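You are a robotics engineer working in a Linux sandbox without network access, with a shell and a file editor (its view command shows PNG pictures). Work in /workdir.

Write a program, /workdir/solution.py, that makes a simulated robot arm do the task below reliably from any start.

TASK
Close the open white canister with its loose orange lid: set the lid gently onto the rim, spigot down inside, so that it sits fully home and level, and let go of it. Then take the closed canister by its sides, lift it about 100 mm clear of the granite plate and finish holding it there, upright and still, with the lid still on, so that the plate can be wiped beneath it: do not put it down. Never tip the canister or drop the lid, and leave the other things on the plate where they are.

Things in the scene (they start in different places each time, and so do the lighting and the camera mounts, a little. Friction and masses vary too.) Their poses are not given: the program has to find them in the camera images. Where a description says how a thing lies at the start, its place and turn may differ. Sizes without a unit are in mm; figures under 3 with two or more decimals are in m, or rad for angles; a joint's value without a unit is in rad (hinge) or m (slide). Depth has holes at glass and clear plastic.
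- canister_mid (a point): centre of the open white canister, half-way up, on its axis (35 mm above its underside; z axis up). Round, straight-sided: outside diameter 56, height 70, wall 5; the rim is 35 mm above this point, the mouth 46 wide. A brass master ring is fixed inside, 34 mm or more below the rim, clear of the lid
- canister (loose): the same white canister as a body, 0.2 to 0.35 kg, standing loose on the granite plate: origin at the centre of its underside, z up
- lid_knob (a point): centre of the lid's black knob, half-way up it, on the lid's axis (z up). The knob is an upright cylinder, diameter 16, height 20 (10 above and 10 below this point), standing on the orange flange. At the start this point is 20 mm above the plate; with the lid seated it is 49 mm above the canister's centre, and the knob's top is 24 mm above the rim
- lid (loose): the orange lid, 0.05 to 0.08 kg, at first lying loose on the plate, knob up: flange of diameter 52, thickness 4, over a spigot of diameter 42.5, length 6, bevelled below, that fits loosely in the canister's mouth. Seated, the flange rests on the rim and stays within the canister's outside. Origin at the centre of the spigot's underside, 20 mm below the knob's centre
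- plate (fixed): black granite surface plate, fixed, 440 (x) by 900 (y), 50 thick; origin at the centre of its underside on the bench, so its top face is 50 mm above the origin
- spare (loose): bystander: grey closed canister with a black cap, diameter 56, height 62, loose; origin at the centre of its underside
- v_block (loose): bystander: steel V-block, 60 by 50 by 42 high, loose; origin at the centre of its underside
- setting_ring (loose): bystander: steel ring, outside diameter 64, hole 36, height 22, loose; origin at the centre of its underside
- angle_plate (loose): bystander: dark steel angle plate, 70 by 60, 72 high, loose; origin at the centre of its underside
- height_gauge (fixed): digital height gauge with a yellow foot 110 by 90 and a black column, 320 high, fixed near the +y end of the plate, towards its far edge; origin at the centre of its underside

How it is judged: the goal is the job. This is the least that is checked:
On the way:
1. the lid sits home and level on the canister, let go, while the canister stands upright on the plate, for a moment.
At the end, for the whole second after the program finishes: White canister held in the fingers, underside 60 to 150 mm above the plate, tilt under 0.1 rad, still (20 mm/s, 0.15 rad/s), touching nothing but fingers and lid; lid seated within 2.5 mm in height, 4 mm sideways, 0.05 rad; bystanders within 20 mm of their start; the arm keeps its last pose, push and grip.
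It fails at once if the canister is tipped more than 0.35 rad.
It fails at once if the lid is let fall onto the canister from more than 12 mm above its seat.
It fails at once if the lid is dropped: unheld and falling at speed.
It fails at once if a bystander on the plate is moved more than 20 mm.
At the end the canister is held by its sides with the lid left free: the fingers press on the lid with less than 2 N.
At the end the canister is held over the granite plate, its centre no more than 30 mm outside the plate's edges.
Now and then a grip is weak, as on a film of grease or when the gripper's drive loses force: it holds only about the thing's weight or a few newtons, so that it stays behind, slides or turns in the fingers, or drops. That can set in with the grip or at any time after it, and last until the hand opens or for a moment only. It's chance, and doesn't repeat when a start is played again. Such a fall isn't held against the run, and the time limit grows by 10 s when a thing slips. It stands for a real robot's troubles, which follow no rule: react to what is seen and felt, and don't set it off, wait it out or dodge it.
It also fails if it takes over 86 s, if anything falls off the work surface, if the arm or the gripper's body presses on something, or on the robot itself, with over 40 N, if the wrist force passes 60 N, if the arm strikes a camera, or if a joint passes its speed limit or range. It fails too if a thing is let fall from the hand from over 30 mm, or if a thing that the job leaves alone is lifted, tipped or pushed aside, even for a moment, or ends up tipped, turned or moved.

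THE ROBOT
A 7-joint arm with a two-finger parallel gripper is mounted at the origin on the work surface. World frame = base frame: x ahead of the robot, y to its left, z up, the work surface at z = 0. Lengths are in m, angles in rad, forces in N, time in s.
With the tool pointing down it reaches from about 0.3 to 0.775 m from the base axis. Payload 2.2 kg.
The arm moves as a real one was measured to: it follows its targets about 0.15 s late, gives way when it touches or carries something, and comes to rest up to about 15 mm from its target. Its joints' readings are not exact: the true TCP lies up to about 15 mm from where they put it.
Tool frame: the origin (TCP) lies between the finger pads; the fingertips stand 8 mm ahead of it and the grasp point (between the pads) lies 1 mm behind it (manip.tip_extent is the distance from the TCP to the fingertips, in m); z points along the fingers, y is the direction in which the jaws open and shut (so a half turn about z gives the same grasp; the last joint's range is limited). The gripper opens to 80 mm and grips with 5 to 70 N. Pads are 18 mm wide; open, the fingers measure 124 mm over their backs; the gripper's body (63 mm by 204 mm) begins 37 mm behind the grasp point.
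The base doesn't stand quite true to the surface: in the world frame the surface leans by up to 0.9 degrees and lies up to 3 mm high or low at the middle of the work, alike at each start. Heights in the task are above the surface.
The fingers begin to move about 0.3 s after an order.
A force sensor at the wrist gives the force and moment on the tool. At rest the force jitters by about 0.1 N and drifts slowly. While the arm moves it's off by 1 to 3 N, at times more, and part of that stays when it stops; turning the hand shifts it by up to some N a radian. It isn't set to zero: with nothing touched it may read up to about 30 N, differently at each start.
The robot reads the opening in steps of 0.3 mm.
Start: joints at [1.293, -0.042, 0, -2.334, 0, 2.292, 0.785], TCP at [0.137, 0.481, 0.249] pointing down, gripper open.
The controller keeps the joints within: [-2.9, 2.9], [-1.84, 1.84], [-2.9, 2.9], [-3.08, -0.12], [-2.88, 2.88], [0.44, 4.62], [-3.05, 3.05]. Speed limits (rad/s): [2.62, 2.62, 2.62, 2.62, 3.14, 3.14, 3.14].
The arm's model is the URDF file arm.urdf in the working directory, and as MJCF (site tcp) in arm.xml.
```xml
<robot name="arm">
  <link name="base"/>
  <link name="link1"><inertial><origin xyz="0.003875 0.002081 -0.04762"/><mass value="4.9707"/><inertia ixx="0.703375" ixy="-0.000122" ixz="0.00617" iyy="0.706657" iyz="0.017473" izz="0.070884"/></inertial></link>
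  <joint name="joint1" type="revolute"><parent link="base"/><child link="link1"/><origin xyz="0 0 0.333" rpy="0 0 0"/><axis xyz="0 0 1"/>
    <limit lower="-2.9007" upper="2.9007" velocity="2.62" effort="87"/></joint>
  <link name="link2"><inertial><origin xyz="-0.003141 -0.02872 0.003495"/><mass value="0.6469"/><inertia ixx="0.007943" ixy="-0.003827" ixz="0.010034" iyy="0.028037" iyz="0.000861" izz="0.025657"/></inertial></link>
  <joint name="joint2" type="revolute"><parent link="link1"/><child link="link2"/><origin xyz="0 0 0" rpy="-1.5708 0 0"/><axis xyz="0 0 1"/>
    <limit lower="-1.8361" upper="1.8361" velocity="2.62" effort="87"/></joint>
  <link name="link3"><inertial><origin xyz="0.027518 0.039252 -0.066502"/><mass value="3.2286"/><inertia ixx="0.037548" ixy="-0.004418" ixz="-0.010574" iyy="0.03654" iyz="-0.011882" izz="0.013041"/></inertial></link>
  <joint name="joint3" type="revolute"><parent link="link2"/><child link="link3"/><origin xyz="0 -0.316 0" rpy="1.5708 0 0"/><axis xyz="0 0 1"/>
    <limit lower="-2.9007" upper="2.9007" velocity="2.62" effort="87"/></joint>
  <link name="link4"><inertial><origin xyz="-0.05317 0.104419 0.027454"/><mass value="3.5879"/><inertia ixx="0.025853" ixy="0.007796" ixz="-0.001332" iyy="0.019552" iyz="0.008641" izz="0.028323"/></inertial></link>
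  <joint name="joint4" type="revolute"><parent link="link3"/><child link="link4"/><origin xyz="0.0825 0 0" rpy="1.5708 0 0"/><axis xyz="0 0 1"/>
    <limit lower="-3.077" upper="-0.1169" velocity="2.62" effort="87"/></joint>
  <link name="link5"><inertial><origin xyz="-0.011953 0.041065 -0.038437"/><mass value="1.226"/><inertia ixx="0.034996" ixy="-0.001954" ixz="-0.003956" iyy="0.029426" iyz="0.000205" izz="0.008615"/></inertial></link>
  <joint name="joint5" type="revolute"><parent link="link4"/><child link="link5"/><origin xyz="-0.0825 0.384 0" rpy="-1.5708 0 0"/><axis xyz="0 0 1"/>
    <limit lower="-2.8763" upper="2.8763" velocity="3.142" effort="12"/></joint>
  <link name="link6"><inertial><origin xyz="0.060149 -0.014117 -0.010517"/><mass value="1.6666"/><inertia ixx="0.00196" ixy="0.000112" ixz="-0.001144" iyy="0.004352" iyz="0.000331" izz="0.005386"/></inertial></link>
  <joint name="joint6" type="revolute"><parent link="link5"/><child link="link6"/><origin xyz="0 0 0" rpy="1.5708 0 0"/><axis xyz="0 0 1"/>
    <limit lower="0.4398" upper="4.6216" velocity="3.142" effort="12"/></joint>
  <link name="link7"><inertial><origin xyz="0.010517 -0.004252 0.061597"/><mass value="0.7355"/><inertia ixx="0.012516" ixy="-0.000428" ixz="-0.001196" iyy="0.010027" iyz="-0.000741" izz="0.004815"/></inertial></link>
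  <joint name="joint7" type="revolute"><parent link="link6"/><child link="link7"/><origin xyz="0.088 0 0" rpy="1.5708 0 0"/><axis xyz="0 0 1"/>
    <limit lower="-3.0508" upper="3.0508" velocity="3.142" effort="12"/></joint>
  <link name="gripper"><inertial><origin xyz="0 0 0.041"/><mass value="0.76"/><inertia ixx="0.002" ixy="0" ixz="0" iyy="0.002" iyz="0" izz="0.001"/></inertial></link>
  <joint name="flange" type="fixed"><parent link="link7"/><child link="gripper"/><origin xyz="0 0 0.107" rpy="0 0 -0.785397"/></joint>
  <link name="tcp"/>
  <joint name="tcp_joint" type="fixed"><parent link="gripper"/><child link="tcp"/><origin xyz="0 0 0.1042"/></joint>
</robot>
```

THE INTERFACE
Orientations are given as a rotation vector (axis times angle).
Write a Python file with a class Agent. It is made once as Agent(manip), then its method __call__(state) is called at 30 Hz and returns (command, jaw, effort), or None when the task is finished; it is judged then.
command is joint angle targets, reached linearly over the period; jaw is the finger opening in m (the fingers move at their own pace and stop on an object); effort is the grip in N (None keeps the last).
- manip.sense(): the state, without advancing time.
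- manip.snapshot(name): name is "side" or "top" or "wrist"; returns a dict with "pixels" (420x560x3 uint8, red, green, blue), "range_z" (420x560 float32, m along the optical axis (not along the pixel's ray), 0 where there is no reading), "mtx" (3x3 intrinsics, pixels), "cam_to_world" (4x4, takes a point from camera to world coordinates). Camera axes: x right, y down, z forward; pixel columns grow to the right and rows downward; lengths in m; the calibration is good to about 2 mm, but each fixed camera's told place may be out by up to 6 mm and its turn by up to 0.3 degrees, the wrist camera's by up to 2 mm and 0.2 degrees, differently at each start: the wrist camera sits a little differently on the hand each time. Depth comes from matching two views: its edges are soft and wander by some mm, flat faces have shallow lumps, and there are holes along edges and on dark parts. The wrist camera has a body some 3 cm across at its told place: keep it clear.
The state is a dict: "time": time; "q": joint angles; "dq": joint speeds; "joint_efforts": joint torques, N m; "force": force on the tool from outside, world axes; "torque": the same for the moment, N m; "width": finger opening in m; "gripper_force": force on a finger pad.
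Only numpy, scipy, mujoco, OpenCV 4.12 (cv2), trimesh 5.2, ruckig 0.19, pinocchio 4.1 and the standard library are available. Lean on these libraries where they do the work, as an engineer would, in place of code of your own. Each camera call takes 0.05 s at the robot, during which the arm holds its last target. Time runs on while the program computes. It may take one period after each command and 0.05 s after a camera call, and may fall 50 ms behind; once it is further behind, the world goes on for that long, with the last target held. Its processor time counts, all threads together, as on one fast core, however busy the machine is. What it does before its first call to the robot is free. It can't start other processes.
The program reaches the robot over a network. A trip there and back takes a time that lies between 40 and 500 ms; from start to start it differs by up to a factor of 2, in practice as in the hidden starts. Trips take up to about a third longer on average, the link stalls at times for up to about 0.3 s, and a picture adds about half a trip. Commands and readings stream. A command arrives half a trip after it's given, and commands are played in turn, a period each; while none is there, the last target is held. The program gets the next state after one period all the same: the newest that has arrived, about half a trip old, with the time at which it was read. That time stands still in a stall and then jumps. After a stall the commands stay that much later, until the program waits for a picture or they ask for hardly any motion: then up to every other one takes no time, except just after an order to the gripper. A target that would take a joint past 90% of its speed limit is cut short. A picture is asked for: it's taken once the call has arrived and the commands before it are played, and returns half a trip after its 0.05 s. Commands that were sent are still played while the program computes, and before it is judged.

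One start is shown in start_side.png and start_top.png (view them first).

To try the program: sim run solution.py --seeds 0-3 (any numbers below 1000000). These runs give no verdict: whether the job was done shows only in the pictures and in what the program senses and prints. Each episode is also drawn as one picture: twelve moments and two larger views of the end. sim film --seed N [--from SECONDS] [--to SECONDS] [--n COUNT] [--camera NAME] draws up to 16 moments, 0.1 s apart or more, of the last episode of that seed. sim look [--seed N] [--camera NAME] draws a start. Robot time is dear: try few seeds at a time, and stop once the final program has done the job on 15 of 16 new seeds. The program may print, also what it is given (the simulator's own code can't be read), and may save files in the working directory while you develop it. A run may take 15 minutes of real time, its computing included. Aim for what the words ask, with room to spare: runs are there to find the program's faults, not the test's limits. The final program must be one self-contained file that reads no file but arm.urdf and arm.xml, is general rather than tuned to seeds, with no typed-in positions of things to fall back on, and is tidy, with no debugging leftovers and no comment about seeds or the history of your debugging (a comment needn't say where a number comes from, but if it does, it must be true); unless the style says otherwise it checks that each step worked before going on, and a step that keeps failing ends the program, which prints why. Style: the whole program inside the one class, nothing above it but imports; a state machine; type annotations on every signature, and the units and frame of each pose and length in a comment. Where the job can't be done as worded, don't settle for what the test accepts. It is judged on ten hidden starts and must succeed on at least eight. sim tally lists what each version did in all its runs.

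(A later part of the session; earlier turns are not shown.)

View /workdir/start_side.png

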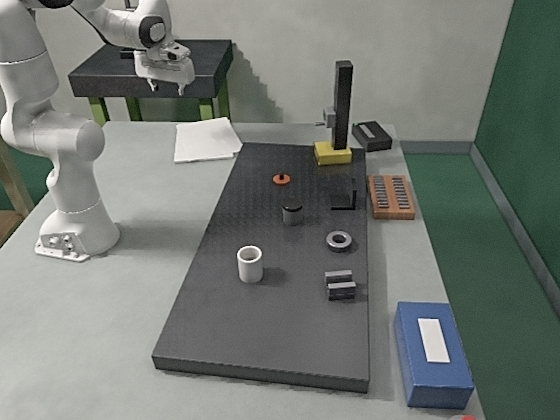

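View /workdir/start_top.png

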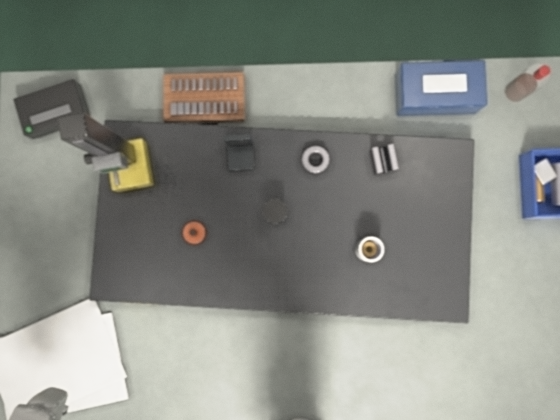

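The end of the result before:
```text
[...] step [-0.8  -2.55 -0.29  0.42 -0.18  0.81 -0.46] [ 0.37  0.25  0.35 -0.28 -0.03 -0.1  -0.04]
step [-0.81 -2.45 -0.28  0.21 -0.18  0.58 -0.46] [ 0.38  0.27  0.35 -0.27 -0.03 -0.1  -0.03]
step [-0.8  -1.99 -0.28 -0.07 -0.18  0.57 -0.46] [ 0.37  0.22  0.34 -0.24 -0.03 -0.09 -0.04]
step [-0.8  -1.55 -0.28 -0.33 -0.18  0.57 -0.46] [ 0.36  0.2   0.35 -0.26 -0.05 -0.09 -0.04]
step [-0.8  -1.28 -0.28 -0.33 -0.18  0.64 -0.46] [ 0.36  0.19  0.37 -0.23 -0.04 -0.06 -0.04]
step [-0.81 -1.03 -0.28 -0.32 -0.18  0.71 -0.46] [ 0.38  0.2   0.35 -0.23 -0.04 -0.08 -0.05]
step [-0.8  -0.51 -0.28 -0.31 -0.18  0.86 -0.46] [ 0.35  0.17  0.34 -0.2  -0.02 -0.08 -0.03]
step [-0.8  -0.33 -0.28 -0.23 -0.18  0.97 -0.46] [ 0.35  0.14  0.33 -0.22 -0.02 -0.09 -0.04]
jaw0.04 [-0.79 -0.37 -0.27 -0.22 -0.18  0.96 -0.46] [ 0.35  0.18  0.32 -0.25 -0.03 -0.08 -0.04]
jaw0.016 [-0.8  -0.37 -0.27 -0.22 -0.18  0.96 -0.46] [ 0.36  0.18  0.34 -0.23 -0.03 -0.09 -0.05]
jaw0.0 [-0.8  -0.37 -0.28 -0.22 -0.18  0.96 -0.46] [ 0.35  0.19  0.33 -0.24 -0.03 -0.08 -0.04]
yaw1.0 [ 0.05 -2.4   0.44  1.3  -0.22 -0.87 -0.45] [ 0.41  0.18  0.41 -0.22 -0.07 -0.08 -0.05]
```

```bash
cd /workdir; cat > solution.py <<'E'
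from collections import Counter, deque
from collections.abc import Callable, Generator
from enum import Enum, auto
from typing import Any, NamedTuple

import cv2
import mujoco
import numpy as np
from scipy.optimize import least_squares
from scipy.spatial.transform import Rotation


class Agent:
    """Closes the white canister with its lid, then lifts it and holds it over the plate.

    Units are m, rad, N and s throughout. Frames:
      base   the world frame as the joint readings and the cameras tell it
      level  the base frame turned about the TCP until the plate, as the wrist camera
             sees it, is horizontal; this takes out the tilt of the joint readings
      tool   origin at the TCP, z along the fingers, y along the jaws' travel
    A "height" is measured up from the plate's top face.

    Each state is a generator that yields once a control period and returns the next state.
    """

    class State(Enum):
        SURVEY = auto()
        GRASP_LID = auto()
        ALIGN_LID = auto()
        SEAT_LID = auto()
        RELEASE_LID = auto()
        GRASP_CANISTER = auto()
        LIFT = auto()
        HOLD = auto()
        SET_DOWN = auto()
        INSPECT = auto()
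        PARK = auto()
        DONE = auto()

    class Abort(Exception):
        """The job cannot go on."""

    class Lost(Exception):
        """The thing being handled is no longer where it should be."""

    class View(NamedTuple):
        points: np.ndarray  # rows x columns x 3, m, level frame (base frame for the top camera)
        height: np.ndarray  # rows x columns, m above the plate, NaN without a reading
        hsv: np.ndarray  # rows x columns x 3, OpenCV's 8-bit scales
        tcp: np.ndarray  # m, base and level frame alike
        turn: np.ndarray  # 3 x 3, tool to level frame

    class Lid(NamedTuple):
        centre: np.ndarray  # middle of the flange's top face, m, level frame
        axis: np.ndarray  # unit vector towards the knob, level frame
        height: float  # of the centre, m above the plate
        in_tool: np.ndarray  # the centre, m, tool frame

    RATE = 30  # Hz
    MAX_VISITS = 5  # entries into any one state before the program gives up
    UP = np.array([0.0, 0.0, 1.0])

    # The parts, m.
    PLATE_TOP = 0.050  # above the bench
    CAN_HEIGHT = 0.070
    CAN_RADIUS = 0.028
    CAN_WALL = 0.005
    FLANGE_RADIUS = 0.026
    FLANGE_TOP = 0.010  # above the spigot's underside
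    SEATED_HEIGHT = 0.074  # the flange's top face above the canister's underside
    KNOB_DIAMETER = 0.016
    KNOB_LENGTH = 0.020

    # The job's distances, m.
    TRAVEL_HEIGHT = 0.150  # TCP above the plate, hand empty
    CARRY_HEIGHT = 0.118  # TCP above the plate with the lid, which then clears the bystanders
    KNOB_GRIP = 0.0125  # TCP above the flange's top face
    CAN_GRIP = 0.0085  # TCP below the rim; the palm then clears the knob by 5.5 mm
    HOVER_GAP = 0.011  # lid above its seat, that is, the spigot 5 mm above the rim
    SEAT_PRESS = 0.002  # target below the seat, taken up by the arm's give
    TRIAL_LIFT = 0.012  # first part of a lift, after which the grip is checked
    LIFT_HEIGHT = 0.100  # the canister's underside above the plate

    # Jaw openings, m, and grips, N.
    JAW_OPEN = 0.080
    JAW_AROUND_KNOB = 0.046
    JAW_ON_CAN = 0.0525  # wider than the flange, so that the jaws never close on the lid
    LID_EFFORT = 35.0
    CAN_EFFORT = 60.0
    CONTACT_FORCE = 12.0  # N upwards at the wrist that ends a descent

    # The arm's servo as a spring, and its joints' dry friction, fitted to recorded motion.
    JOINT_STIFFNESS = np.diag([40.0, 30.0, 50.0, 25.0, 35.0, 25.0, 10.0])  # N m/rad
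    FLANGE_STIFFNESS = np.diag([750.0] * 3 + [15.0] * 3)  # N/m and N m/rad, base frame
    FRICTION = np.array([0.45, 0.90, 0.45, 0.75, 0.50, 0.82, 0.43])  # N m
    FRICTION_BIAS = np.array([-0.2, -1.0, 0.0, 0.4, 0.0, 0.05, 0.0])  # N m
    JOINT_DEADBAND = np.array([0.4, 0.4, 2.0, 0.4, 2.0, 1.0, 6.0]) * 1e-3  # rad, not worth a move
    MOVING_JOINTS = [0, 1, 3, 4, 5, 6]  # the redundant third joint stays put
    JOINT_SPEED = 1.4  # rad/s, peak

    def __init__(self, manip: Any) -> None:
        self.manip = manip
        self.model = mujoco.MjModel.from_xml_path("arm.xml")
        self.data = mujoco.MjData(self.model)
        self.program = self.run()
        self.state: dict[str, Any] = {}

        self.command = np.zeros(7)  # joint targets, rad
        self.jaw = self.JAW_OPEN  # m
        self.effort = self.LID_EFFORT  # N
        self.held_width: float | None = None  # m, while something is in the fingers
        self.trip = 0.0  # s, there and back over the network
        # Servo torque, N m, at which each joint slides backwards (row 0) and forwards (row 1).
        self.slide_torque = self.FRICTION_BIAS + np.outer([-1, 1], self.FRICTION)
        self.slide_known = np.zeros((2, 7), bool)

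        self.home = np.zeros(3)  # the TCP at the start, m, base frame
        self.home_yaw = 0.0  # rad about base z
        self.mount = np.eye(4)  # wrist camera to tool frame, m
        self.jaw_offset = 0.0  # m along tool y: the jaws' middle as the wrist camera sees it
        self.level = np.eye(3)  # base to level frame
        self.plate_z = self.PLATE_TOP  # m, level frame
        self.plate_outline = np.zeros((4, 2), np.float32)  # corners, m, base frame xy
        self.obstacles = np.zeros((0, 3))  # m: base frame x and y, and height
        self.lid_xy = np.zeros(2)  # m, base frame
        self.can_xy = np.zeros(2)  # m, base frame
        self.yaw = 0.0  # of tool x about base z, rad
        self.lid_in_tool = np.zeros(3)  # the lid's centre when last gripped, m, tool frame

    def __call__(self, state: dict[str, Any]) -> tuple[np.ndarray, float, float] | None:
        self.state = state
        try:
            next(self.program)
        except StopIteration:
            return None
        return self.command, self.jaw, self.effort

    # ------------------------------------------------------------------ state machine

    def run(self) -> Generator[None, None, None]:
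        """Steps through the states until the job is done or one of them keeps failing."""
        self.command = self.state["q"].copy()
        self.home, turn = self.tool_pose(self.command)
        self.yaw = self.home_yaw = float(np.arctan2(turn[1, 0], turn[0, 0]))
        visits: Counter = Counter()
        state = self.State.SURVEY
        try:
            self.read_mount()
            while state is not self.State.DONE:
                visits[state] += 1
                if visits[state] > self.MAX_VISITS:
                    raise self.Abort(f"{state.name} keeps failing")
                self.report(state.name)
                try:
                    state = yield from getattr(self, state.name.lower())()
                except self.Lost as reason:
                    self.report(str(reason))
                    state = self.State.INSPECT
            self.report("done: the closed canister is held above the plate")
        except self.Abort as reason:
            self.report(f"giving up: {reason}")

    def report(self, text: str) -> None:
        print(f"{self.state['time']:5.1f} s  {text}")

    def survey(self) -> Generator[None, None, State]:
        """Finds the plate, the lid, the canister and all obstacles with the top camera."""
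        yield
        view = self.look_from_top()
        can_xy = self.spot_canister(view)
        lid = self.spot_lid(view, can_xy)
        lid_on_top = lid is not None and lid[2] > 0.8 * self.CAN_HEIGHT
        if lid is None or (can_xy is None and not lid_on_top):
            self.report("the top camera does not show both the lid and an upright canister")
            return self.State.SURVEY
        self.lid_xy = lid[:2]
        self.can_xy = lid[:2] if lid_on_top else can_xy
        self.map_obstacles(view)
        if lid_on_top:
            yield from self.travel(self.can_xy, self.TRAVEL_HEIGHT, self.canister_yaw())
            return self.State.INSPECT
        return self.State.GRASP_LID

    def grasp_lid(self) -> Generator[None, None, State]:
        """Takes the lid by its knob and checks that it comes up with the hand."""
        self.jaw = self.JAW_AROUND_KNOB
        yield from self.travel(self.lid_xy, self.TRAVEL_HEIGHT, self.lid_yaw())
        lid = self.require_lid(self.look())
        if self.tilt(lid.axis) > 0.6:
            raise self.Abort("the lid does not lie knob up")
        for standoff in (0.030, 0.0):  # m along the lid's axis
            axis = lid.axis if self.tilt(lid.axis) > 0.06 else self.UP
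            turn = self.swing(self.UP, axis) @ self.downwards(self.yaw)
            target = lid.centre + (self.KNOB_GRIP + standoff) * axis - self.jaw_offset * turn[:, 1]
            yield from self.reach(target, turn, 0.12 if standoff else 0.06, 0.004 if standoff else 0.0015)
            if standoff:
                lid = self.require_lid(self.look())
        yield from self.set_jaw(0.0, self.LID_EFFORT)
        if abs(self.state["width"] - self.KNOB_DIAMETER) > 0.003:
            raise self.Lost("the fingers did not close on the knob")
        self.held_width = self.state["width"]

        yield from self.move(target + self.TRIAL_LIFT * self.UP, turn, 0.05)
        lifted = self.require_lid(self.look())
        if lifted.in_tool[2] > self.KNOB_GRIP + 0.006:
            self.report("the lid stayed behind or slid in the fingers")
            yield from self.lower_and_let_go(lifted.height - lid.height)
            return self.State.INSPECT
        if self.tilt(lifted.axis) < 0.1:
            self.jaw_offset = float(lifted.in_tool[1])
        yield from self.move(self.above(target, max(self.CARRY_HEIGHT, lifted.height + 0.03)),
                             turn, 0.25, settle=False)
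        yield from self.travel(self.can_xy, self.CARRY_HEIGHT, self.canister_yaw())
        return self.State.ALIGN_LID

    def align_lid(self) -> Generator[None, None, State]:
        """Levels the held lid and centres it just above the mouth, both seen in one picture."""
        for attempt in range(6):
            view = self.look()
            lid = self.require_held_lid(view)
            self.require_canister(view, lid)
            goal = self.above(self.can_xy, self.SEATED_HEIGHT + self.HOVER_GAP)
            miss = goal - lid.centre
            tolerance = 0.0008 if attempt < 3 else 0.0014  # m
            if np.hypot(*miss[:2]) < tolerance and abs(miss[2]) < 0.004 and self.tilt(lid.axis) < 0.025:
                return self.State.SEAT_LID
            turn = self.swing(lid.axis, self.UP) @ view.turn if self.tilt(lid.axis) > 0.012 else view.turn
            if np.hypot(*miss[:2]) > 0.008:
                goal[2] = max(goal[2], min(lid.centre[2], goal[2] + 0.008))
            yield from self.reach(goal - turn @ lid.in_tool, turn, 0.06, 0.0008 if attempt else 0.003)
        self.report("the lid is not yet centred")
        return self.State.ALIGN_LID

    def seat_lid(self) -> Generator[None, None, State]:
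        """Lowers the lid into the mouth and checks that it is home before letting go."""
        tcp, turn = self.level_pose()
        drop = self.last_lid.height - self.SEATED_HEIGHT + self.SEAT_PRESS  # m
        for _ in range(2):
            tcp = tcp - drop * self.UP
            yield from self.move(tcp, turn, 0.02, contact=True)
            view = self.look()
            lid = self.require_held_lid(view)
            self.require_canister(view, lid)
            drop = lid.height - self.SEATED_HEIGHT
            if not 0.0008 < drop < 0.003:
                break
        if self.is_seated(lid):
            return self.State.RELEASE_LID
        self.report("the lid did not go home")
        yield from self.move(view.tcp + self.HOVER_GAP * self.UP, turn, 0.04)
        return self.State.ALIGN_LID

    def release_lid(self) -> Generator[None, None, State]:
        """Opens the hand; the next state begins by checking the lid's seat."""
        yield from self.set_jaw(self.JAW_OPEN, self.LID_EFFORT)
        return self.State.GRASP_CANISTER

    def grasp_canister(self) -> Generator[None, None, State]:
        """Grips the closed canister's wall just below the rim, the knob inside the hand."""
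        turn = self.downwards(self.yaw)
        for _ in range(4):
            view = self.look()
            lid = self.require_lid(view)
            self.require_canister(view, lid)
            if not self.is_seated(lid):
                raise self.Lost("the lid is not seated")
            target = self.above(self.can_xy, self.CAN_HEIGHT - self.CAN_GRIP) - self.jaw_offset * turn[:, 1]
            miss = target - view.tcp
            if np.hypot(*miss[:2]) < 0.002 and abs(miss[2]) < 0.0015:
                break
            if miss[2] < -0.04:
                target[2] += 0.03
            yield from self.reach(target, turn, 0.06, 0.001)
        else:
            raise self.Lost("the hand did not reach the canister's sides")
        self.lid_in_tool = lid.in_tool
        yield from self.set_jaw(self.JAW_ON_CAN, self.CAN_EFFORT)
        if abs(self.state["width"] - 2 * self.CAN_RADIUS) > 0.002:
            raise self.Lost("the fingers did not close on the canister")
        self.held_width = self.state["width"]
        return self.State.LIFT

    def lift(self) -> Generator[None, None, State]:
        """Raises the canister a little, checks the grip, then raises it the rest of the way."""
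        tcp, _ = self.level_pose()
        turn = self.downwards(self.yaw)
        yield from self.move(tcp + (self.TRIAL_LIFT + 0.004) * self.UP, turn, 0.04)
        view = self.look()
        lid = self.require_lid(view)
        if not self.is_secure(lid):
            return self.State.SET_DOWN
        rise = self.LIFT_HEIGHT - (lid.height - self.SEATED_HEIGHT)  # m
        yield from self.move(np.append(tcp[:2], view.tcp[2] + rise), turn, 0.12)
        return self.State.HOLD

    def hold(self) -> Generator[None, None, State]:
        """Checks in two pictures that the canister hangs high, upright, closed and still."""
        first = self.require_lid(self.look())
        yield from self.pause(0.2)
        view = self.look()
        lid = self.require_lid(view)
        yield from self.pause(0.1)
        if not self.is_secure(lid) or np.linalg.norm(lid.in_tool - first.in_tool) > 0.0006:
            self.report("the canister is moving in the fingers")
            return self.State.SET_DOWN
        rise = self.LIFT_HEIGHT - (lid.height - self.SEATED_HEIGHT)  # m
        self.report(f"underside {1e3 * (self.LIFT_HEIGHT - rise):.0f} mm above the plate, "
                    f"tilt {self.tilt(lid.axis):.3f} rad")
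        if abs(rise) > 0.012 or self.tilt(lid.axis) > 0.045:
            yield from self.move(view.tcp + rise * self.UP, self.swing(lid.axis, self.UP) @ view.turn, 0.05)
            return self.State.HOLD
        return self.State.DONE

    def set_down(self) -> Generator[None, None, State]:
        """Returns a slipping canister to the plate so that it can be gripped afresh."""
        yield from self.lower_and_let_go(self.last_lid.height - self.SEATED_HEIGHT)
        return self.State.INSPECT

    def inspect(self) -> Generator[None, None, State]:
        """After a mishap: looks down with an empty hand and decides where to resume."""
        yield from self.set_jaw(self.JAW_OPEN, self.LID_EFFORT)
        tcp, _ = self.level_pose()
        yield from self.move(self.above(tcp, self.TRAVEL_HEIGHT), self.downwards(self.yaw), 0.2)
        view = self.look()
        lid = self.fit_lid(view)
        if lid is None:
            return self.State.PARK
        self.lid_xy = lid.centre[:2]
        if lid.height > 0.8 * self.CAN_HEIGHT:
            self.can_xy = self.lid_xy
            can_xy = self.fit_canister(view, lid)
            if can_xy is None:
                return self.State.PARK
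            self.can_xy = can_xy
            if self.is_seated(lid):
                yield from self.travel(self.can_xy, self.TRAVEL_HEIGHT, self.canister_yaw())
                return self.State.GRASP_CANISTER
        return self.State.GRASP_LID

    def park(self) -> Generator[None, None, State]:
        """Takes the arm out of the top camera's way."""
        yield from self.travel(self.home[:2], self.home[2] - self.plate_z, self.home_yaw)
        return self.State.SURVEY

    # ------------------------------------------------------------------ checks

    def require_lid(self, view: View) -> Lid:
        lid = self.fit_lid(view)
        if lid is None:
            raise self.Lost("the wrist camera does not show the lid")
        self.last_lid = lid
        return lid

    def require_held_lid(self, view: View) -> Lid:
        lid = self.require_lid(view)
        if np.linalg.norm(lid.in_tool) > self.KNOB_LENGTH + 0.012:
            raise self.Lost("the lid is not in the fingers")
        return lid

    def require_canister(self, view: View, lid: Lid) -> None:
        """Updates the canister's place from a wrist picture."""
        can_xy = self.fit_canister(view, lid)
        if can_xy is None:
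            raise self.Abort("the wrist camera shows no upright canister")
        self.can_xy = can_xy

    def is_seated(self, lid: Lid) -> bool:
        """Whether the lid sits home and level on the canister standing on the plate."""
        return bool(abs(lid.height - self.SEATED_HEIGHT) < 0.0015 and self.tilt(lid.axis) < 0.04
                    and np.linalg.norm(lid.centre[:2] - self.can_xy) < 0.0035)

    def is_secure(self, lid: Lid) -> bool:
        """Whether the closed canister is still where the fingers took it."""
        slid = lid.in_tool[2] - self.lid_in_tool[2]  # m along tool z
        if slid > 0.004 or self.tilt(lid.axis) > 0.1:
            self.report(f"the canister slid {1e3 * slid:.1f} mm and leans {self.tilt(lid.axis):.2f} rad")
            return False
        return True

    # ------------------------------------------------------------------ perception

    def snapshot(self, name: str) -> dict[str, Any]:
        picture = self.manip.snapshot(name)
        self.state = self.manip.sense()
        return picture

    def read_mount(self) -> None:
        """Notes where the wrist camera sits on the resting hand, and how slow the link is."""
        asked = self.state["time"]
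        camera = self.snapshot("wrist")["cam_to_world"]
        self.trip = float(np.clip(self.state["time"] - asked, 0.1, 0.6))
        tool = np.eye(4)
        tool[:3, 3], tool[:3, :3] = self.tool_pose(self.state["q"])
        self.mount = np.linalg.inv(tool) @ camera

    @staticmethod
    def cloud(picture: dict[str, Any]) -> np.ndarray:
        """A point for each pixel, m, base frame; NaN where there is no depth."""
        depth = np.where(picture["range_z"] > 0, picture["range_z"], np.nan)
        rows, columns = np.indices(depth.shape, np.float32)
        pixels = np.dstack([columns * depth, rows * depth, depth])
        pose = picture["cam_to_world"]
        return pixels @ (pose[:3, :3] @ np.linalg.inv(picture["mtx"])).T + pose[:3, 3]

    @staticmethod
    def fit_plane(points: np.ndarray, bands: tuple[float, ...]) -> tuple[np.ndarray, np.ndarray]:
        """A point and the upward normal of the plane through most points, in their frame.

        Each pass keeps only the points within the next of the bands, m.
        """
        kept = points
        for band in (*bands, np.inf):
            middle = kept.mean(axis=0)
            normal = np.linalg.eigh(np.cov(kept.T))[1][:, 0]
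            near = np.abs((points - middle) @ normal) < band
            if near.sum() > 10:
                kept = points[near]
        return middle, normal * np.sign(normal[2])

    def over_plate(self, xy: np.ndarray, margin: float) -> np.ndarray:
        """Which points (m, base frame xy) lie inside the plate's outline grown by margin, m."""
        corners = self.plate_outline
        inside = np.ones(xy.shape[:-1], bool)
        for edge in (corners[1] - corners[0], corners[2] - corners[1]):
            length = np.linalg.norm(edge)
            inside &= np.abs((xy - corners.mean(axis=0)) @ edge / length) < length / 2 + margin
        return inside

    @staticmethod
    def blobs(mask: np.ndarray, least: int) -> list[np.ndarray]:
        """The mask's connected parts of at least that many pixels, largest first."""
        count, labels, stats, _ = cv2.connectedComponentsWithStats(mask.astype(np.uint8))
        areas = stats[:, cv2.CC_STAT_AREA]
        return [labels == i for i in sorted(range(1, count), key=lambda i: -areas[i]) if areas[i] >= least]

    @staticmethod
    def is_orange(hsv: np.ndarray) -> np.ndarray:
        return ((hsv[..., 0] < 15) | (hsv[..., 0] > 175)) & (hsv[..., 1] > 60) & (hsv[..., 2] > 70)

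    def look_from_top(self) -> View:
        """Takes a top picture and finds the plate's plane and outline in it."""
        picture = self.snapshot("top")
        points = self.cloud(picture)
        flat = cv2.medianBlur((np.abs(points[..., 2] - self.PLATE_TOP) < 0.016).astype(np.uint8), 5)
        hsv = cv2.cvtColor(picture["pixels"], cv2.COLOR_RGB2HSV)
        faces = self.blobs(cv2.morphologyEx(flat & (hsv[..., 1] < 70), cv2.MORPH_OPEN, np.ones((9, 9))), 10000)
        if not faces:
            raise self.Abort("the top camera does not show the plate")
        face = points[faces[0] & np.isfinite(points[..., 2])]
        middle, normal = self.fit_plane(face[::10], (0.008, 0.005))
        face = face[np.abs((face - middle) @ normal) < 0.004]
        self.plate_outline = cv2.boxPoints(cv2.minAreaRect(face[:, :2].astype(np.float32)))
        return self.View(points, (points - middle) @ normal, hsv, *self.level_pose())

    def spot_canister(self, view: View) -> np.ndarray | None:
        """The white rim's centre in a top view, m, base frame xy."""
        tall = (view.height > 0.045) & (view.height < 0.085) & self.over_plate(view.points[..., :2], 0.01)
        closed = cv2.morphologyEx(tall.astype(np.uint8), cv2.MORPH_CLOSE, np.ones((3, 3)))
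        plate_brightness = np.median(view.hsv[..., 2][np.abs(view.height) < 0.003])
        best, best_brightness = None, min(1.4 * plate_brightness, 200)
        for blob in self.blobs(closed, 60):
            blob &= tall
            centre, radius = cv2.minEnclosingCircle(view.points[blob][:, :2].astype(np.float32))
            brightness = np.median(np.where(view.hsv[blob][:, 1] < 70, view.hsv[blob][:, 2], 0))
            if abs(radius - self.CAN_RADIUS) < 0.008 and brightness > best_brightness:
                best, best_brightness = np.array(centre), brightness
        return best

    def spot_lid(self, view: View, can_xy: np.ndarray | None) -> np.ndarray | None:
        """The orange flange in a top view: base frame x and y, and height, m."""
        orange = self.is_orange(view.hsv) & (view.height > 0.003) & self.over_plate(view.points[..., :2], 0.0)
        if can_xy is not None:
            orange &= ~self.inside_canister(view, can_xy)
        for blob in self.blobs(orange, 80):
            centre, radius = cv2.minEnclosingCircle(view.points[blob][:, :2].astype(np.float32))
            if abs(radius - self.FLANGE_RADIUS) < 0.008:
                return np.array([*centre, np.median(view.height[blob])])
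        return None

    def inside_canister(self, view: View, can_xy: np.ndarray) -> np.ndarray:
        """The pixels deep in the canister at can_xy (m, base frame), where the brass ring is."""
        return (np.linalg.norm(view.points[..., :2] - can_xy, axis=-1) < 0.034) & (view.height < 0.05)

    def map_obstacles(self, view: View) -> None:
        """Keeps all that stands on the plate in a top view, but for the lid and the canister."""
        standing = (view.height > 0.012) & self.over_plate(view.points[..., :2], 0.03)
        standing = cv2.morphologyEx(standing.astype(np.uint8), cv2.MORPH_OPEN, np.ones((2, 2))) > 0
        points = np.column_stack([view.points[standing][:, :2], view.height[standing]])
        for xy in (self.lid_xy, self.can_xy):
            points = points[np.linalg.norm(points[:, :2] - xy, axis=1) > 0.038]
        self.obstacles = points[np.unique(np.round(points / 0.005), axis=0, return_index=True)[1]]

    def look(self) -> View:
        """Takes a wrist picture and renews the level frame from the plate in it."""
        picture = self.snapshot("wrist")
        tool = picture["cam_to_world"] @ np.linalg.inv(self.mount)
        tcp = tool[:3, 3]
        points = self.cloud(picture)
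        sample = points[::5, ::5].reshape(-1, 3)
        sample = sample[self.over_plate(sample[:, :2], -0.02) & (np.abs(sample[:, 2] - self.plate_z) < 0.03)]
        if len(sample) < 300:
            raise self.Abort("the wrist camera does not show the plate")
        middle, normal = self.fit_plane(sample, (0.008, 0.004, 0.002, 0.0015))
        self.level = self.swing(normal, self.UP)
        self.plate_z = float(tcp[2] - (tcp - middle) @ normal)
        points = (points - tcp) @ self.level.T + tcp
        hsv = cv2.cvtColor(picture["pixels"], cv2.COLOR_RGB2HSV)
        return self.View(points, points[..., 2] - self.plate_z, hsv, tcp, self.level @ tool[:3, :3])

    def fit_lid(self, view: View) -> Lid | None:
        """The lid's pose from the plane and the outline of its flange in a wrist view."""
        orange = (self.is_orange(view.hsv) & (view.height > 0.002) & ~self.inside_canister(view, self.can_xy)
                  & self.over_plate(view.points[..., :2], 0.03))
        for blob in self.blobs(orange, 500)[:3]:
            middle, axis = self.fit_plane(view.points[blob], (0.005, 0.003, 0.0015, 0.001, 0.0007))
            basis = self.swing(self.UP, axis)
            local = (view.points - middle) @ basis
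            nearby = cv2.dilate(blob.astype(np.uint8), np.ones((5, 5))) > 0
            face = local[nearby & (np.abs(local[..., 2]) < 0.0012)][:, :2]
            if len(face) < 300:
                continue
            outline = cv2.convexHull(face.astype(np.float32))[:, 0].astype(float)
            fit = least_squares(
                lambda c: np.append(np.linalg.norm(outline - c[:2], axis=1) - c[2], c[2] - self.FLANGE_RADIUS),
                [*cv2.minEnclosingCircle(outline.astype(np.float32))[0], self.FLANGE_RADIUS],
                loss="soft_l1", f_scale=0.0002, x_scale=0.001)
            if abs(fit.x[2] - self.FLANGE_RADIUS) < 0.002 and np.median(np.abs(fit.fun)) < 0.001:
                centre = middle + basis[:, :2] @ fit.x[:2]
                return self.Lid(centre, axis, float(centre[2] - self.plate_z), (centre - view.tcp) @ view.turn)
        return None

    def fit_canister(self, view: View, lid: Lid) -> np.ndarray | None:
        """The standing canister's axis, m, level frame xy, from its walls in a wrist view."""
        wall = ((view.height > 0.040) & (view.height < self.CAN_HEIGHT + 0.001) & (view.hsv[..., 2] > 50)
                & (np.linalg.norm(view.points[..., :2] - self.can_xy, axis=-1) < self.CAN_RADIUS + 0.03))
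        points = view.points[wall]
        in_tool = (points - view.tcp) @ view.turn
        finger = (np.abs(in_tool[:, 0]) < 0.014) & (in_tool[:, 2] < 0.012)
        from_lid = points - lid.centre
        on_lid = (np.linalg.norm(from_lid, axis=1) < self.FLANGE_RADIUS + 0.001) & (from_lid @ lid.axis > -0.005)
        points = points[~finger & ~on_lid]
        if len(points) < 200:
            return None
        points = points[::max(1, len(points) // 2000)]
        below_rim = points[:, 2] - self.plate_z - self.CAN_HEIGHT

        def distance(xy: np.ndarray) -> np.ndarray:
            """Of each point from the surface of a tube about xy, m."""
            from_mid_wall = np.linalg.norm(points[:, :2] - xy, axis=1) - self.CAN_RADIUS + self.CAN_WALL / 2
            return np.maximum(np.abs(from_mid_wall) - self.CAN_WALL / 2, below_rim)

        # The wall has two faces, so start from several places and keep the best fit.
        steps = np.linspace(-0.024, 0.024, 17)
        starts = self.can_xy + np.dstack(np.meshgrid(steps, steps)).reshape(-1, 2)
        misfit = [np.minimum(np.abs(distance(xy)), 0.003).mean() for xy in starts]
        fit = min((least_squares(distance, starts[i], loss="cauchy", f_scale=0.0005, x_scale=0.001)
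                   for i in np.argsort(misfit)[:4]), key=lambda fit: fit.cost)
        return fit.x if np.mean(np.abs(fit.fun) < 0.001) > 0.5 else None

    # ------------------------------------------------------------------ planning

    def clearance(self, obstacles: np.ndarray, xy: np.ndarray, height: float, yaw: float, jaw: float) -> float:
        """Least distance, m, of obstacles from the downward hand at xy (m, base frame) and height."""
        local = (obstacles - [*xy, height]) @ Rotation.from_rotvec(yaw * self.UP).as_matrix()
        camera = self.mount[:3, 3]
        # Upright prisms in the yawed base frame at the TCP, m: centre xy, half sizes, underside.
        parts = (((0, 0), (0.012, jaw / 2 + 0.022), -0.008),  # fingers
                 ((0, 0), (0.032, 0.102), 0.036),  # gripper body
                 ((camera[0] - 0.015, -camera[1]), (0.035, 0.025), -camera[2] - 0.022),  # wrist camera
                 ((0, 0), (0.060, 0.060), 0.100))  # wrist
        gaps = (np.column_stack([np.abs(local[:, :2] - centre) - half, underside - local[:, 2]])
                for centre, half, underside in parts)
        return min(float(np.linalg.norm(np.maximum(gap, 0), axis=1).min(initial=1.0)) for gap in gaps)

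    def best_yaw(self, obstacles: np.ndarray, xy: np.ndarray, height: float, jaw: float) -> float:
        """The yaw, rad, with room for the hand at xy (m, base frame) and height, and little turning."""
        bearing = np.arctan2(xy[1], xy[0])
        obstacles = obstacles[np.linalg.norm(obstacles[:, :2] - xy, axis=1) < 0.17]
        yaws = bearing + np.linspace(-1.8, 3.1, 50)  # within the last joint's range
        room = np.array([self.clearance(obstacles, xy, height, yaw, jaw) for yaw in yaws])
        best = np.argmax(np.minimum(room, 0.03) - 0.003 * np.abs(yaws - bearing))
        if room[best] < 0.003:
            raise self.Abort("there is no room for the hand")
        return float(yaws[best])

    def lid_yaw(self) -> float:
        """The yaw, rad about base z, at which to take the lid."""
        if np.linalg.norm(self.lid_xy - self.can_xy) < self.CAN_RADIUS:
            return self.canister_yaw()
        angles = np.linspace(0, 2 * np.pi, 36)
        rim = [*self.can_xy, self.CAN_HEIGHT] + self.CAN_RADIUS * np.column_stack(
            [np.cos(angles), np.sin(angles), 0 * angles])
        return self.best_yaw(np.vstack([self.obstacles, rim]), self.lid_xy,
                             self.FLANGE_TOP + self.KNOB_GRIP, self.JAW_AROUND_KNOB)

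    def canister_yaw(self) -> float:
        """The yaw, rad about base z, at which to close and take the canister."""
        return self.best_yaw(self.obstacles, self.can_xy, self.CAN_HEIGHT - self.CAN_GRIP, self.JAW_OPEN)

    def travel(self, xy: np.ndarray, height: float, yaw: float) -> Generator[None, None, None]:
        """Takes the hand to xy (m, base frame), height and yaw, on a curve that avoids tall things."""
        start, _ = self.tool_pose(self.rest_joints())
        goal = self.above(xy, height)
        tall = self.obstacles[self.obstacles[:, 2] > 0.09]
        middle = (start + goal) / 2
        inwards = np.array([*-middle[:2], 0]) / np.hypot(*middle[:2])
        shares = np.linspace(0, 1, 12)[1:-1]

        def room(bow: float) -> float:
            """Least clearance, m, on the way when its middle is moved towards the base by bow, m."""
            way = (start + u * (goal - start) + 4 * u * (1 - u) * bow * inwards for u in shares)
            return min(self.clearance(tall, point[:2], point[2] - self.plate_z,
                                      self.yaw + u * (yaw - self.yaw), self.JAW_OPEN)
                       for u, point in zip(shares, way))

        spare = np.hypot(*middle[:2]) - 0.33  # m that the middle may move inwards within reach
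        bows = np.linspace(min(0.0, spare), min(0.12, spare), 4)
        bow = max(bows, key=lambda bow: min(room(bow), 0.06) - 0.05 * abs(bow))
        if room(bow) < 0.01:
            raise self.Abort("there is no free way for the hand")
        swing = Rotation.from_rotvec((yaw - self.yaw) * self.UP)
        self.yaw = yaw
        if np.linalg.norm(goal - start) > 0.003 or swing.magnitude() > 0.03:
            yield from self.move(goal, self.downwards(yaw), 0.45, bow=bow * inwards, spin=swing)

    # ------------------------------------------------------------------ geometry

    def above(self, xy: np.ndarray, height: float) -> np.ndarray:
        """The point, m, level frame, at that height over xy."""
        return np.array([xy[0], xy[1], self.plate_z + height])

    def downwards(self, yaw: float) -> np.ndarray:
        """Tool to level frame for a hand that points down, its x axis at yaw, rad."""
        return Rotation.from_rotvec(yaw * self.UP).as_matrix() @ np.diag([1.0, -1.0, -1.0])

    @staticmethod
    def swing(source: np.ndarray, target: np.ndarray) -> np.ndarray:
        """The least rotation that takes one unit vector to another."""
        return Rotation.align_vectors(target, source)[0].as_matrix()

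    @staticmethod
    def tilt(axis: np.ndarray) -> float:
        """The angle, rad, of a unit vector in the level frame from the vertical."""
        return float(np.arccos(min(axis[2], 1.0)))

    def tool_pose(self, joints: np.ndarray) -> tuple[np.ndarray, np.ndarray]:
        """The TCP, m, base frame, and the rotation from tool to base frame."""
        self.data.qpos[:] = joints
        mujoco.mj_kinematics(self.model, self.data)
        mujoco.mj_comPos(self.model, self.data)
        site = self.data.site("tcp")
        return site.xpos.copy(), site.xmat.reshape(3, 3).copy()

    def level_pose(self) -> tuple[np.ndarray, np.ndarray]:
        """The TCP now, m, and the rotation from tool to level frame."""
        tcp, turn = self.tool_pose(self.state["q"])
        return tcp, self.level @ turn

    def solve_joints(self, tcp: np.ndarray, turn: np.ndarray, guess: np.ndarray) -> np.ndarray:
        """Joints, rad, near the guess for a TCP (m, base frame) and a tool to base rotation."""
        joints, jacobian = guess.copy(), np.zeros((6, 7))
        for _ in range(30):
            here, facing = self.tool_pose(joints)
            error = np.append(tcp - here, Rotation.from_matrix(turn @ facing.T).as_rotvec())
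            if np.abs(error).max() < 1e-5:
                low, high = self.model.jnt_range.T
                if np.all((joints > low + 0.06) & (joints < high - 0.06)):
                    return joints
                break
            mujoco.mj_jacSite(self.model, self.data, jacobian[:3], jacobian[3:], self.model.site("tcp").id)
            joints[self.MOVING_JOINTS] += np.linalg.solve(jacobian[:, self.MOVING_JOINTS], error)
        raise self.Abort("the hand's target is out of reach")

    def stiffness(self, joints: np.ndarray) -> np.ndarray:
        """The servo's joint stiffness matrix, N m/rad."""
        self.tool_pose(joints)
        jacobian = np.zeros((6, 7))
        mujoco.mj_jacBody(self.model, self.data, jacobian[:3], jacobian[3:], self.model.body("gripper").id)
        return self.JOINT_STIFFNESS + jacobian.T @ self.FLANGE_STIFFNESS @ jacobian

    # ------------------------------------------------------------------ motion

    def rest_joints(self) -> np.ndarray:
        """Where the joints, rad, are or are about to come to rest."""
        return self.state["q"].copy() if self.bound_for is None else self.bound_for

    bound_for = None

    def move(self, tcp: np.ndarray, turn: np.ndarray, speed: float, settle: bool = True,
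             contact: bool = False, bow: np.ndarray | float = 0.0,
             spin: Rotation | None = None) -> Generator[None, None, None]:
        """Moves to a TCP (m) and tool rotation in the level frame at a peak speed, m/s.

        The path is straight but for bow, m, base frame, which is added at its middle. The targets
        lead each joint by the torque at which it slides, so that friction does not stop it short.
        """
        first = self.rest_joints()
        start, facing = self.tool_pose(first)
        total = Rotation.from_matrix(self.level.T @ turn @ facing.T)
        spin_vector = np.zeros(3) if spin is None else spin.as_rotvec()
        trim = (total * Rotation.from_rotvec(-spin_vector)).as_rotvec()
        shares = np.linspace(0, 1, 13)
        knots = [first]
        for u in shares[1:]:
            rotation = Rotation.from_rotvec(u * trim) * Rotation.from_rotvec(u * spin_vector)
            knots.append(self.solve_joints(start + u * (tcp - start) + 4 * u * (1 - u) * bow,
                                           rotation.as_matrix() @ facing, knots[-1]))
        path = CubicSpline(shares, knots)
        slopes = np.abs(path(shares, 1)).max(axis=0)
        moving = slopes > self.JOINT_DEADBAND
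        length = np.linalg.norm(tcp - start)
        duration = max(0.3, 1.9 * length / speed, 1.9 * slopes.max() / self.JOINT_SPEED, 2.4 * np.sqrt(length))

        torque = self.stiffness(first) @ (self.command - first)
        lift = self.state["force"][2]
        steps = int(np.ceil(duration * self.RATE))
        for step in range(1, steps + 1):
            t = step / steps
            u = t ** 3 * (10 - 15 * t + 6 * t * t)
            forwards = path(u, 1) > 0
            wanted = np.where(moving, np.where(forwards, self.slide_torque[1], self.slide_torque[0]), torque)
            wanted[2] = self.slide_torque[:, 2].mean()
            torque += (wanted - torque) * max(0.3, 1 / (steps - step + 1))
            self.command = path(u) + np.linalg.solve(self.stiffness(path(u)), torque)
            yield from self.pause(0.0)
            if tcp[2] < start[2] - length / 2 and self.state["force"][2] - lift > self.CONTACT_FORCE:
                self.report("the hand met something on its way down")
                contact = True
                break
        self.bound_for = None if settle else knots[-1]
        if settle:
            yield from self.wait_until_steady(lambda: self.state["q"], 0.0003, self.trip + 0.2)
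            if not contact:
                self.learn_friction(first, moving, forwards, np.abs(knots[-1] - knots[-4]))

    def learn_friction(self, first: np.ndarray, moving: np.ndarray, forwards: np.ndarray,
                       final_stretch: np.ndarray) -> None:
        """Renews the sliding torques from where the joints that set out from first (rad) stopped."""
        joints = self.state["q"]
        torque = self.stiffness(joints) @ (self.command - joints)
        for joint in np.flatnonzero(moving):
            side = int(forwards[joint])
            sign = 2 * side - 1
            change = torque[joint] - self.slide_torque[side, joint]
            slid = sign * (joints[joint] - first[joint]) > 0.0003
            if slid or sign * change > 0:
                self.slide_torque[side, joint] += change
                self.slide_known[side, joint] = True
                if not self.slide_known[1 - side, joint]:
                    self.slide_torque[1 - side, joint] += change

    def reach(self, tcp: np.ndarray, turn: np.ndarray, speed: float,
              tolerance: float) -> Generator[None, None, None]:
        """Moves as move does, and corrects up to twice while the TCP is off by over tolerance, m."""
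        for _ in range(3):
            yield from self.move(tcp, turn, speed)
            if np.linalg.norm(self.level_pose()[0] - tcp) < tolerance:
                return

    def lower_and_let_go(self, drop: float) -> Generator[None, None, None]:
        """Lowers what is in the fingers by drop, m, onto its support and opens the hand."""
        tcp, turn = self.level_pose()
        if drop > 0.001:
            yield from self.move(tcp - drop * self.UP, turn, 0.15, contact=True)
        yield from self.set_jaw(self.JAW_OPEN, self.effort)

    def set_jaw(self, opening: float, effort: float) -> Generator[None, None, None]:
        """Orders an opening, m, and a grip, N, and waits until the fingers have stopped."""
        self.held_width = None
        self.jaw, self.effort = opening, effort
        before = self.state["width"]
        if abs(before - opening) < 0.001:
            return
        for _ in range(2 * self.RATE):
            yield
            if abs(self.state["width"] - before) > 0.001:
                break
        yield from self.wait_until_steady(lambda: self.state["width"], 0.0002, 0.1)
        if opening == self.JAW_OPEN and self.state["width"] < opening - 0.005:
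            raise self.Abort("the hand does not open")

    def wait_until_steady(self, read: Callable[[], Any], tolerance: float,
                          least: float) -> Generator[None, None, None]:
        """Waits at least least, s, and then until a reading has kept within tolerance for 0.12 s."""
        yield from self.pause(least)
        history: deque = deque()
        for _ in range(2 * self.RATE):
            history.append((self.state["time"], read()))
            while len(history) > 1 and history[-1][0] - history[1][0] >= 0.12:
                history.popleft()
            if history[-1][0] - history[0][0] >= 0.12 and np.max(np.abs(history[-1][1] - history[0][1])) < tolerance:
                return
            yield from self.pause(0.0)

    def pause(self, duration: float) -> Generator[None, None, None]:
        """Holds the targets for duration, s, one period at least, and watches the grip."""
        for _ in range(max(1, round(duration * self.RATE))):
            yield
            if self.held_width is not None and self.state["width"] < self.held_width - 0.002:
                self.held_width = self.bound_for = None
                yield from self.wait_until_steady(lambda: self.state["q"], 0.0003, self.trip + 0.2)
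                raise self.Lost("the fingers have lost what they held")
E
sed -i 's/^from scipy.optimize/from scipy.interpolate import CubicSpline\nfrom scipy.optimize/' solution.py
cat > dbg.txt <<'E'

import pickle, time as _t
np.set_printoptions(precision=2,suppress=True,linewidth=200)
_A=Agent
class Agent(_A):
    def __init__(s,m):
        super().__init__(m); s.log=[]; s.pics=[]; s.msgs=[]
    def __call__(s,st):
        try: r=super().__call__(st)
        except Exception:
            import traceback; print(traceback.format_exc()); r=None
        s.log.append((dict(st),s.command.copy(),s.jaw))
        if r is None:
            k='%d'%(abs(s.log[0][0]['force'][0])*1000); print('rec',k,'trip',s.trip, 'slide',s.slide_torque.ravel())
            pickle.dump((s.log,s.pics,s.msgs),open(f'd/r{k}.pkl','wb'))
        return r
    def report(s,t): s.msgs.append((s.state['time'],t)); super().report(t)
    def snapshot(s,n):
        p=super().snapshot(n); s.pics.append(dict(p,name=n,st=dict(s.state),can=s.can_xy.copy(),pz=s.plate_z,outline=s.plate_outline,mount=s.mount)); return p
    def fit_lid(s,v):
        l=super().fit_lid(v)
        if l: print(f'      p{len(s.pics)-1} lid',l.centre[:2]*1e3,'h %.1f'%(l.height*1e3),'ax',l.axis[:2]*1e3,'tool',l.in_tool*1e3,'w %.1f g %.1f'%(s.state['width']*1e3,s.state['gripper_force']),'F',s.state['force'])
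        return l
    def fit_canister(s,v,l):
        c=super().fit_canister(v,l)
        if c is not None: print('         can',c*1e3,'lid-can',(l.centre[:2]-c)*1e3)
        return c
    def best_yaw(s,o,xy,h,j):
        y=super().best_yaw(o,xy,h,j); print('      yaw %.2f room %.0f'%(y,1e3*s.clearance(o,xy,h,y,j)),xy); return y
    def move(s,tcp,turn,*a,**k):
        yield from super().move(tcp,turn,*a,**k)
        if s.bound_for is None:
            p,R=s.level_pose(); print('      %.1f mv err'%s.state['time'],(p-tcp)*1e3,np.round(Rotation.from_matrix(R@turn.T).as_rotvec()*1e3))
E
cat > go.sh <<'E'
cat solution.py dbg.txt > dev.py; sim run dev.py --seeds $1
E
sh go.sh 1
```

```text
seed 1: ran (36.88 s, 0.61 s of it while the program computed)
  peaks (forces smoothed over 0.04 s; joint_speed as a share of its limit): {'wrist_N': 4.33, 'joint_speed': 0.41}
  printed:
      0.3 s  SURVEY
      0.9 s  GRASP_LID
          yaw 0.07 room 40 [0.49 0.03]
          4.2 mv err [ 0.44 -1.04 -1.28] [-8. -2.  8.]
          p2 lid [500.55  23.82] h 9.9 ax [ 0.53 -1.88] tool [  9.5   10.95 134.76] w 46.1 g 0.0 F [ -0.21 -17.09  -8.04]
          6.8 mv err [ 0.14  0.43 -0.  ] [ 6.  4. -5.]
          p3 lid [501.14  23.43] h 9.9 ax [ 0.55 -1.26] tool [ 0.56  0.99 42.87] w 46.1 g 0.0 F [  0.32 -17.2   -7.58]
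          9.0 mv err [0.6  0.07 0.07] [-0.  0. -0.]
          11.5 mv err [-0.7  -0.31 -0.44] [-1.  3. -2.]
          p4 lid [500.47  25.39] h 21.4 ax [9.   0.72] tool [ 0.21 -2.27 12.66] w 15.0 g 35.0 F [  0.43 -17.63  -8.66]
          yaw 0.38 room 110 [0.53 0.21]
          14.6 mv err [-0.12  0.7  -1.89] [ 3. -2. -5.]
     14.6 s  ALIGN_LID
          p5 lid [524.61 212.11] h 104.7 ax [ 8.03 -2.54] tool [ 0.17 -2.46 12.72] w 15.0 g 35.0 F [  0.42 -17.42  -8.73]
             can [534.39 197.27] lid-can [-9.78 14.83]
          16.7 mv err [-0.08 -1.09  0.64] [ 0.  1. -1.]
          p6 lid [534.54 196.23] h 93.5 ax [ 7.52 -3.93] tool [ 0.4  -2.41 12.72] w 15.0 g 35.0 F [  0.46 -17.65  -8.57]
             can [534.13 196.71] lid-can [ 0.42 -0.49]
          18.4 mv err [-0.57 -0.68 -0.95] [0. 1. 0.]
          19.4 mv err [ 0.03  0.08 -0.07] [0. 0. 1.]
          p7 lid [533.98 196.68] h 85.0 ax [ 7.39 -2.45] tool [ 0.21 -2.37 12.71] w 15.0 g 35.0 F [  0.85 -18.09  -8.51]
             can [534.17 196.74] lid-can [-0.19 -0.06]
     19.9 s  SEAT_LID
          21.9 mv err [0.19 0.3  1.95] [ 1. -1.  1.]
          p8 lid [533.73 196.71] h 74.1 ax [ 6.7  -1.87] tool [-0.3  -2.29 12.7 ] w 15.0 g 35.0 F [  0.53 -17.72  -6.67]
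             can [534.22 196.74] lid-can [-0.49 -0.03]
     22.3 s  RELEASE_LID
     24.0 s  GRASP_CANISTER
          p9 lid [533.74 196.61] h 73.9 ax [ 1.13 -0.62] tool [-0.34 -2.18 12.79] w 80.1 g 0.0 F [  0.8  -17.52  -7.61]
             can [534.24 196.79] lid-can [-0.49 -0.19]
          26.2 mv err [0.37 0.1  1.23] [ 1. -3.  0.]
          27.3 mv err [0.36 0.1  0.95] [ 1. -2.  0.]
          28.2 mv err [ 1.03  0.35 -0.13] [ 0. -2.  0.]
          p10 lid [534.49 196.89] h 73.9 ax [1.44 0.32] tool [ -0.82  -2.32 -12.43] w 80.1 g 0.0 F [  1.15 -17.8   -7.92]
             can [534.3  196.67] lid-can [0.18 0.22]
     29.9 s  LIFT
          31.4 mv err [ 0.16 -0.21 -3.19] [-2.  4. -3.]
          p11 lid [534.56 196.57] h 86.6 ax [7.1  2.17] tool [ -1.02  -2.25 -12.4 ] w 55.7 g 60.0 F [  0.49 -17.87 -11.57]
          34.0 mv err [-1.55 -0.69 -0.29] [ 1. -2.  0.]
     34.0 s  HOLD
          p12 lid [532.9  196.33] h 173.3 ax [ 0.47 -2.8 ] tool [ -0.79  -2.51 -12.38] w 55.7 g 60.0 F [  0.7  -17.87 -11.58]
          p13 lid [532.74 196.12] h 173.3 ax [ 0.57 -3.63] tool [ -1.01  -2.37 -12.39] w 55.7 g 60.0 F [  0.68 -17.76 -11.52]
     35.2 s  underside 99 mm above the plate, tilt 0.004 rad
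     35.2 s  done: the closed canister is held above the plate
    rec 2743 trip 0.3417 slide [-0.44 -4.24 -0.45  0.51 -0.52 -0.53 -0.45  0.53 -0.45  0.45  2.88  1.08  0.89  0.53]
seed 1 drawn, picture: /workdir/pics/film_2_1.png
1 run
```

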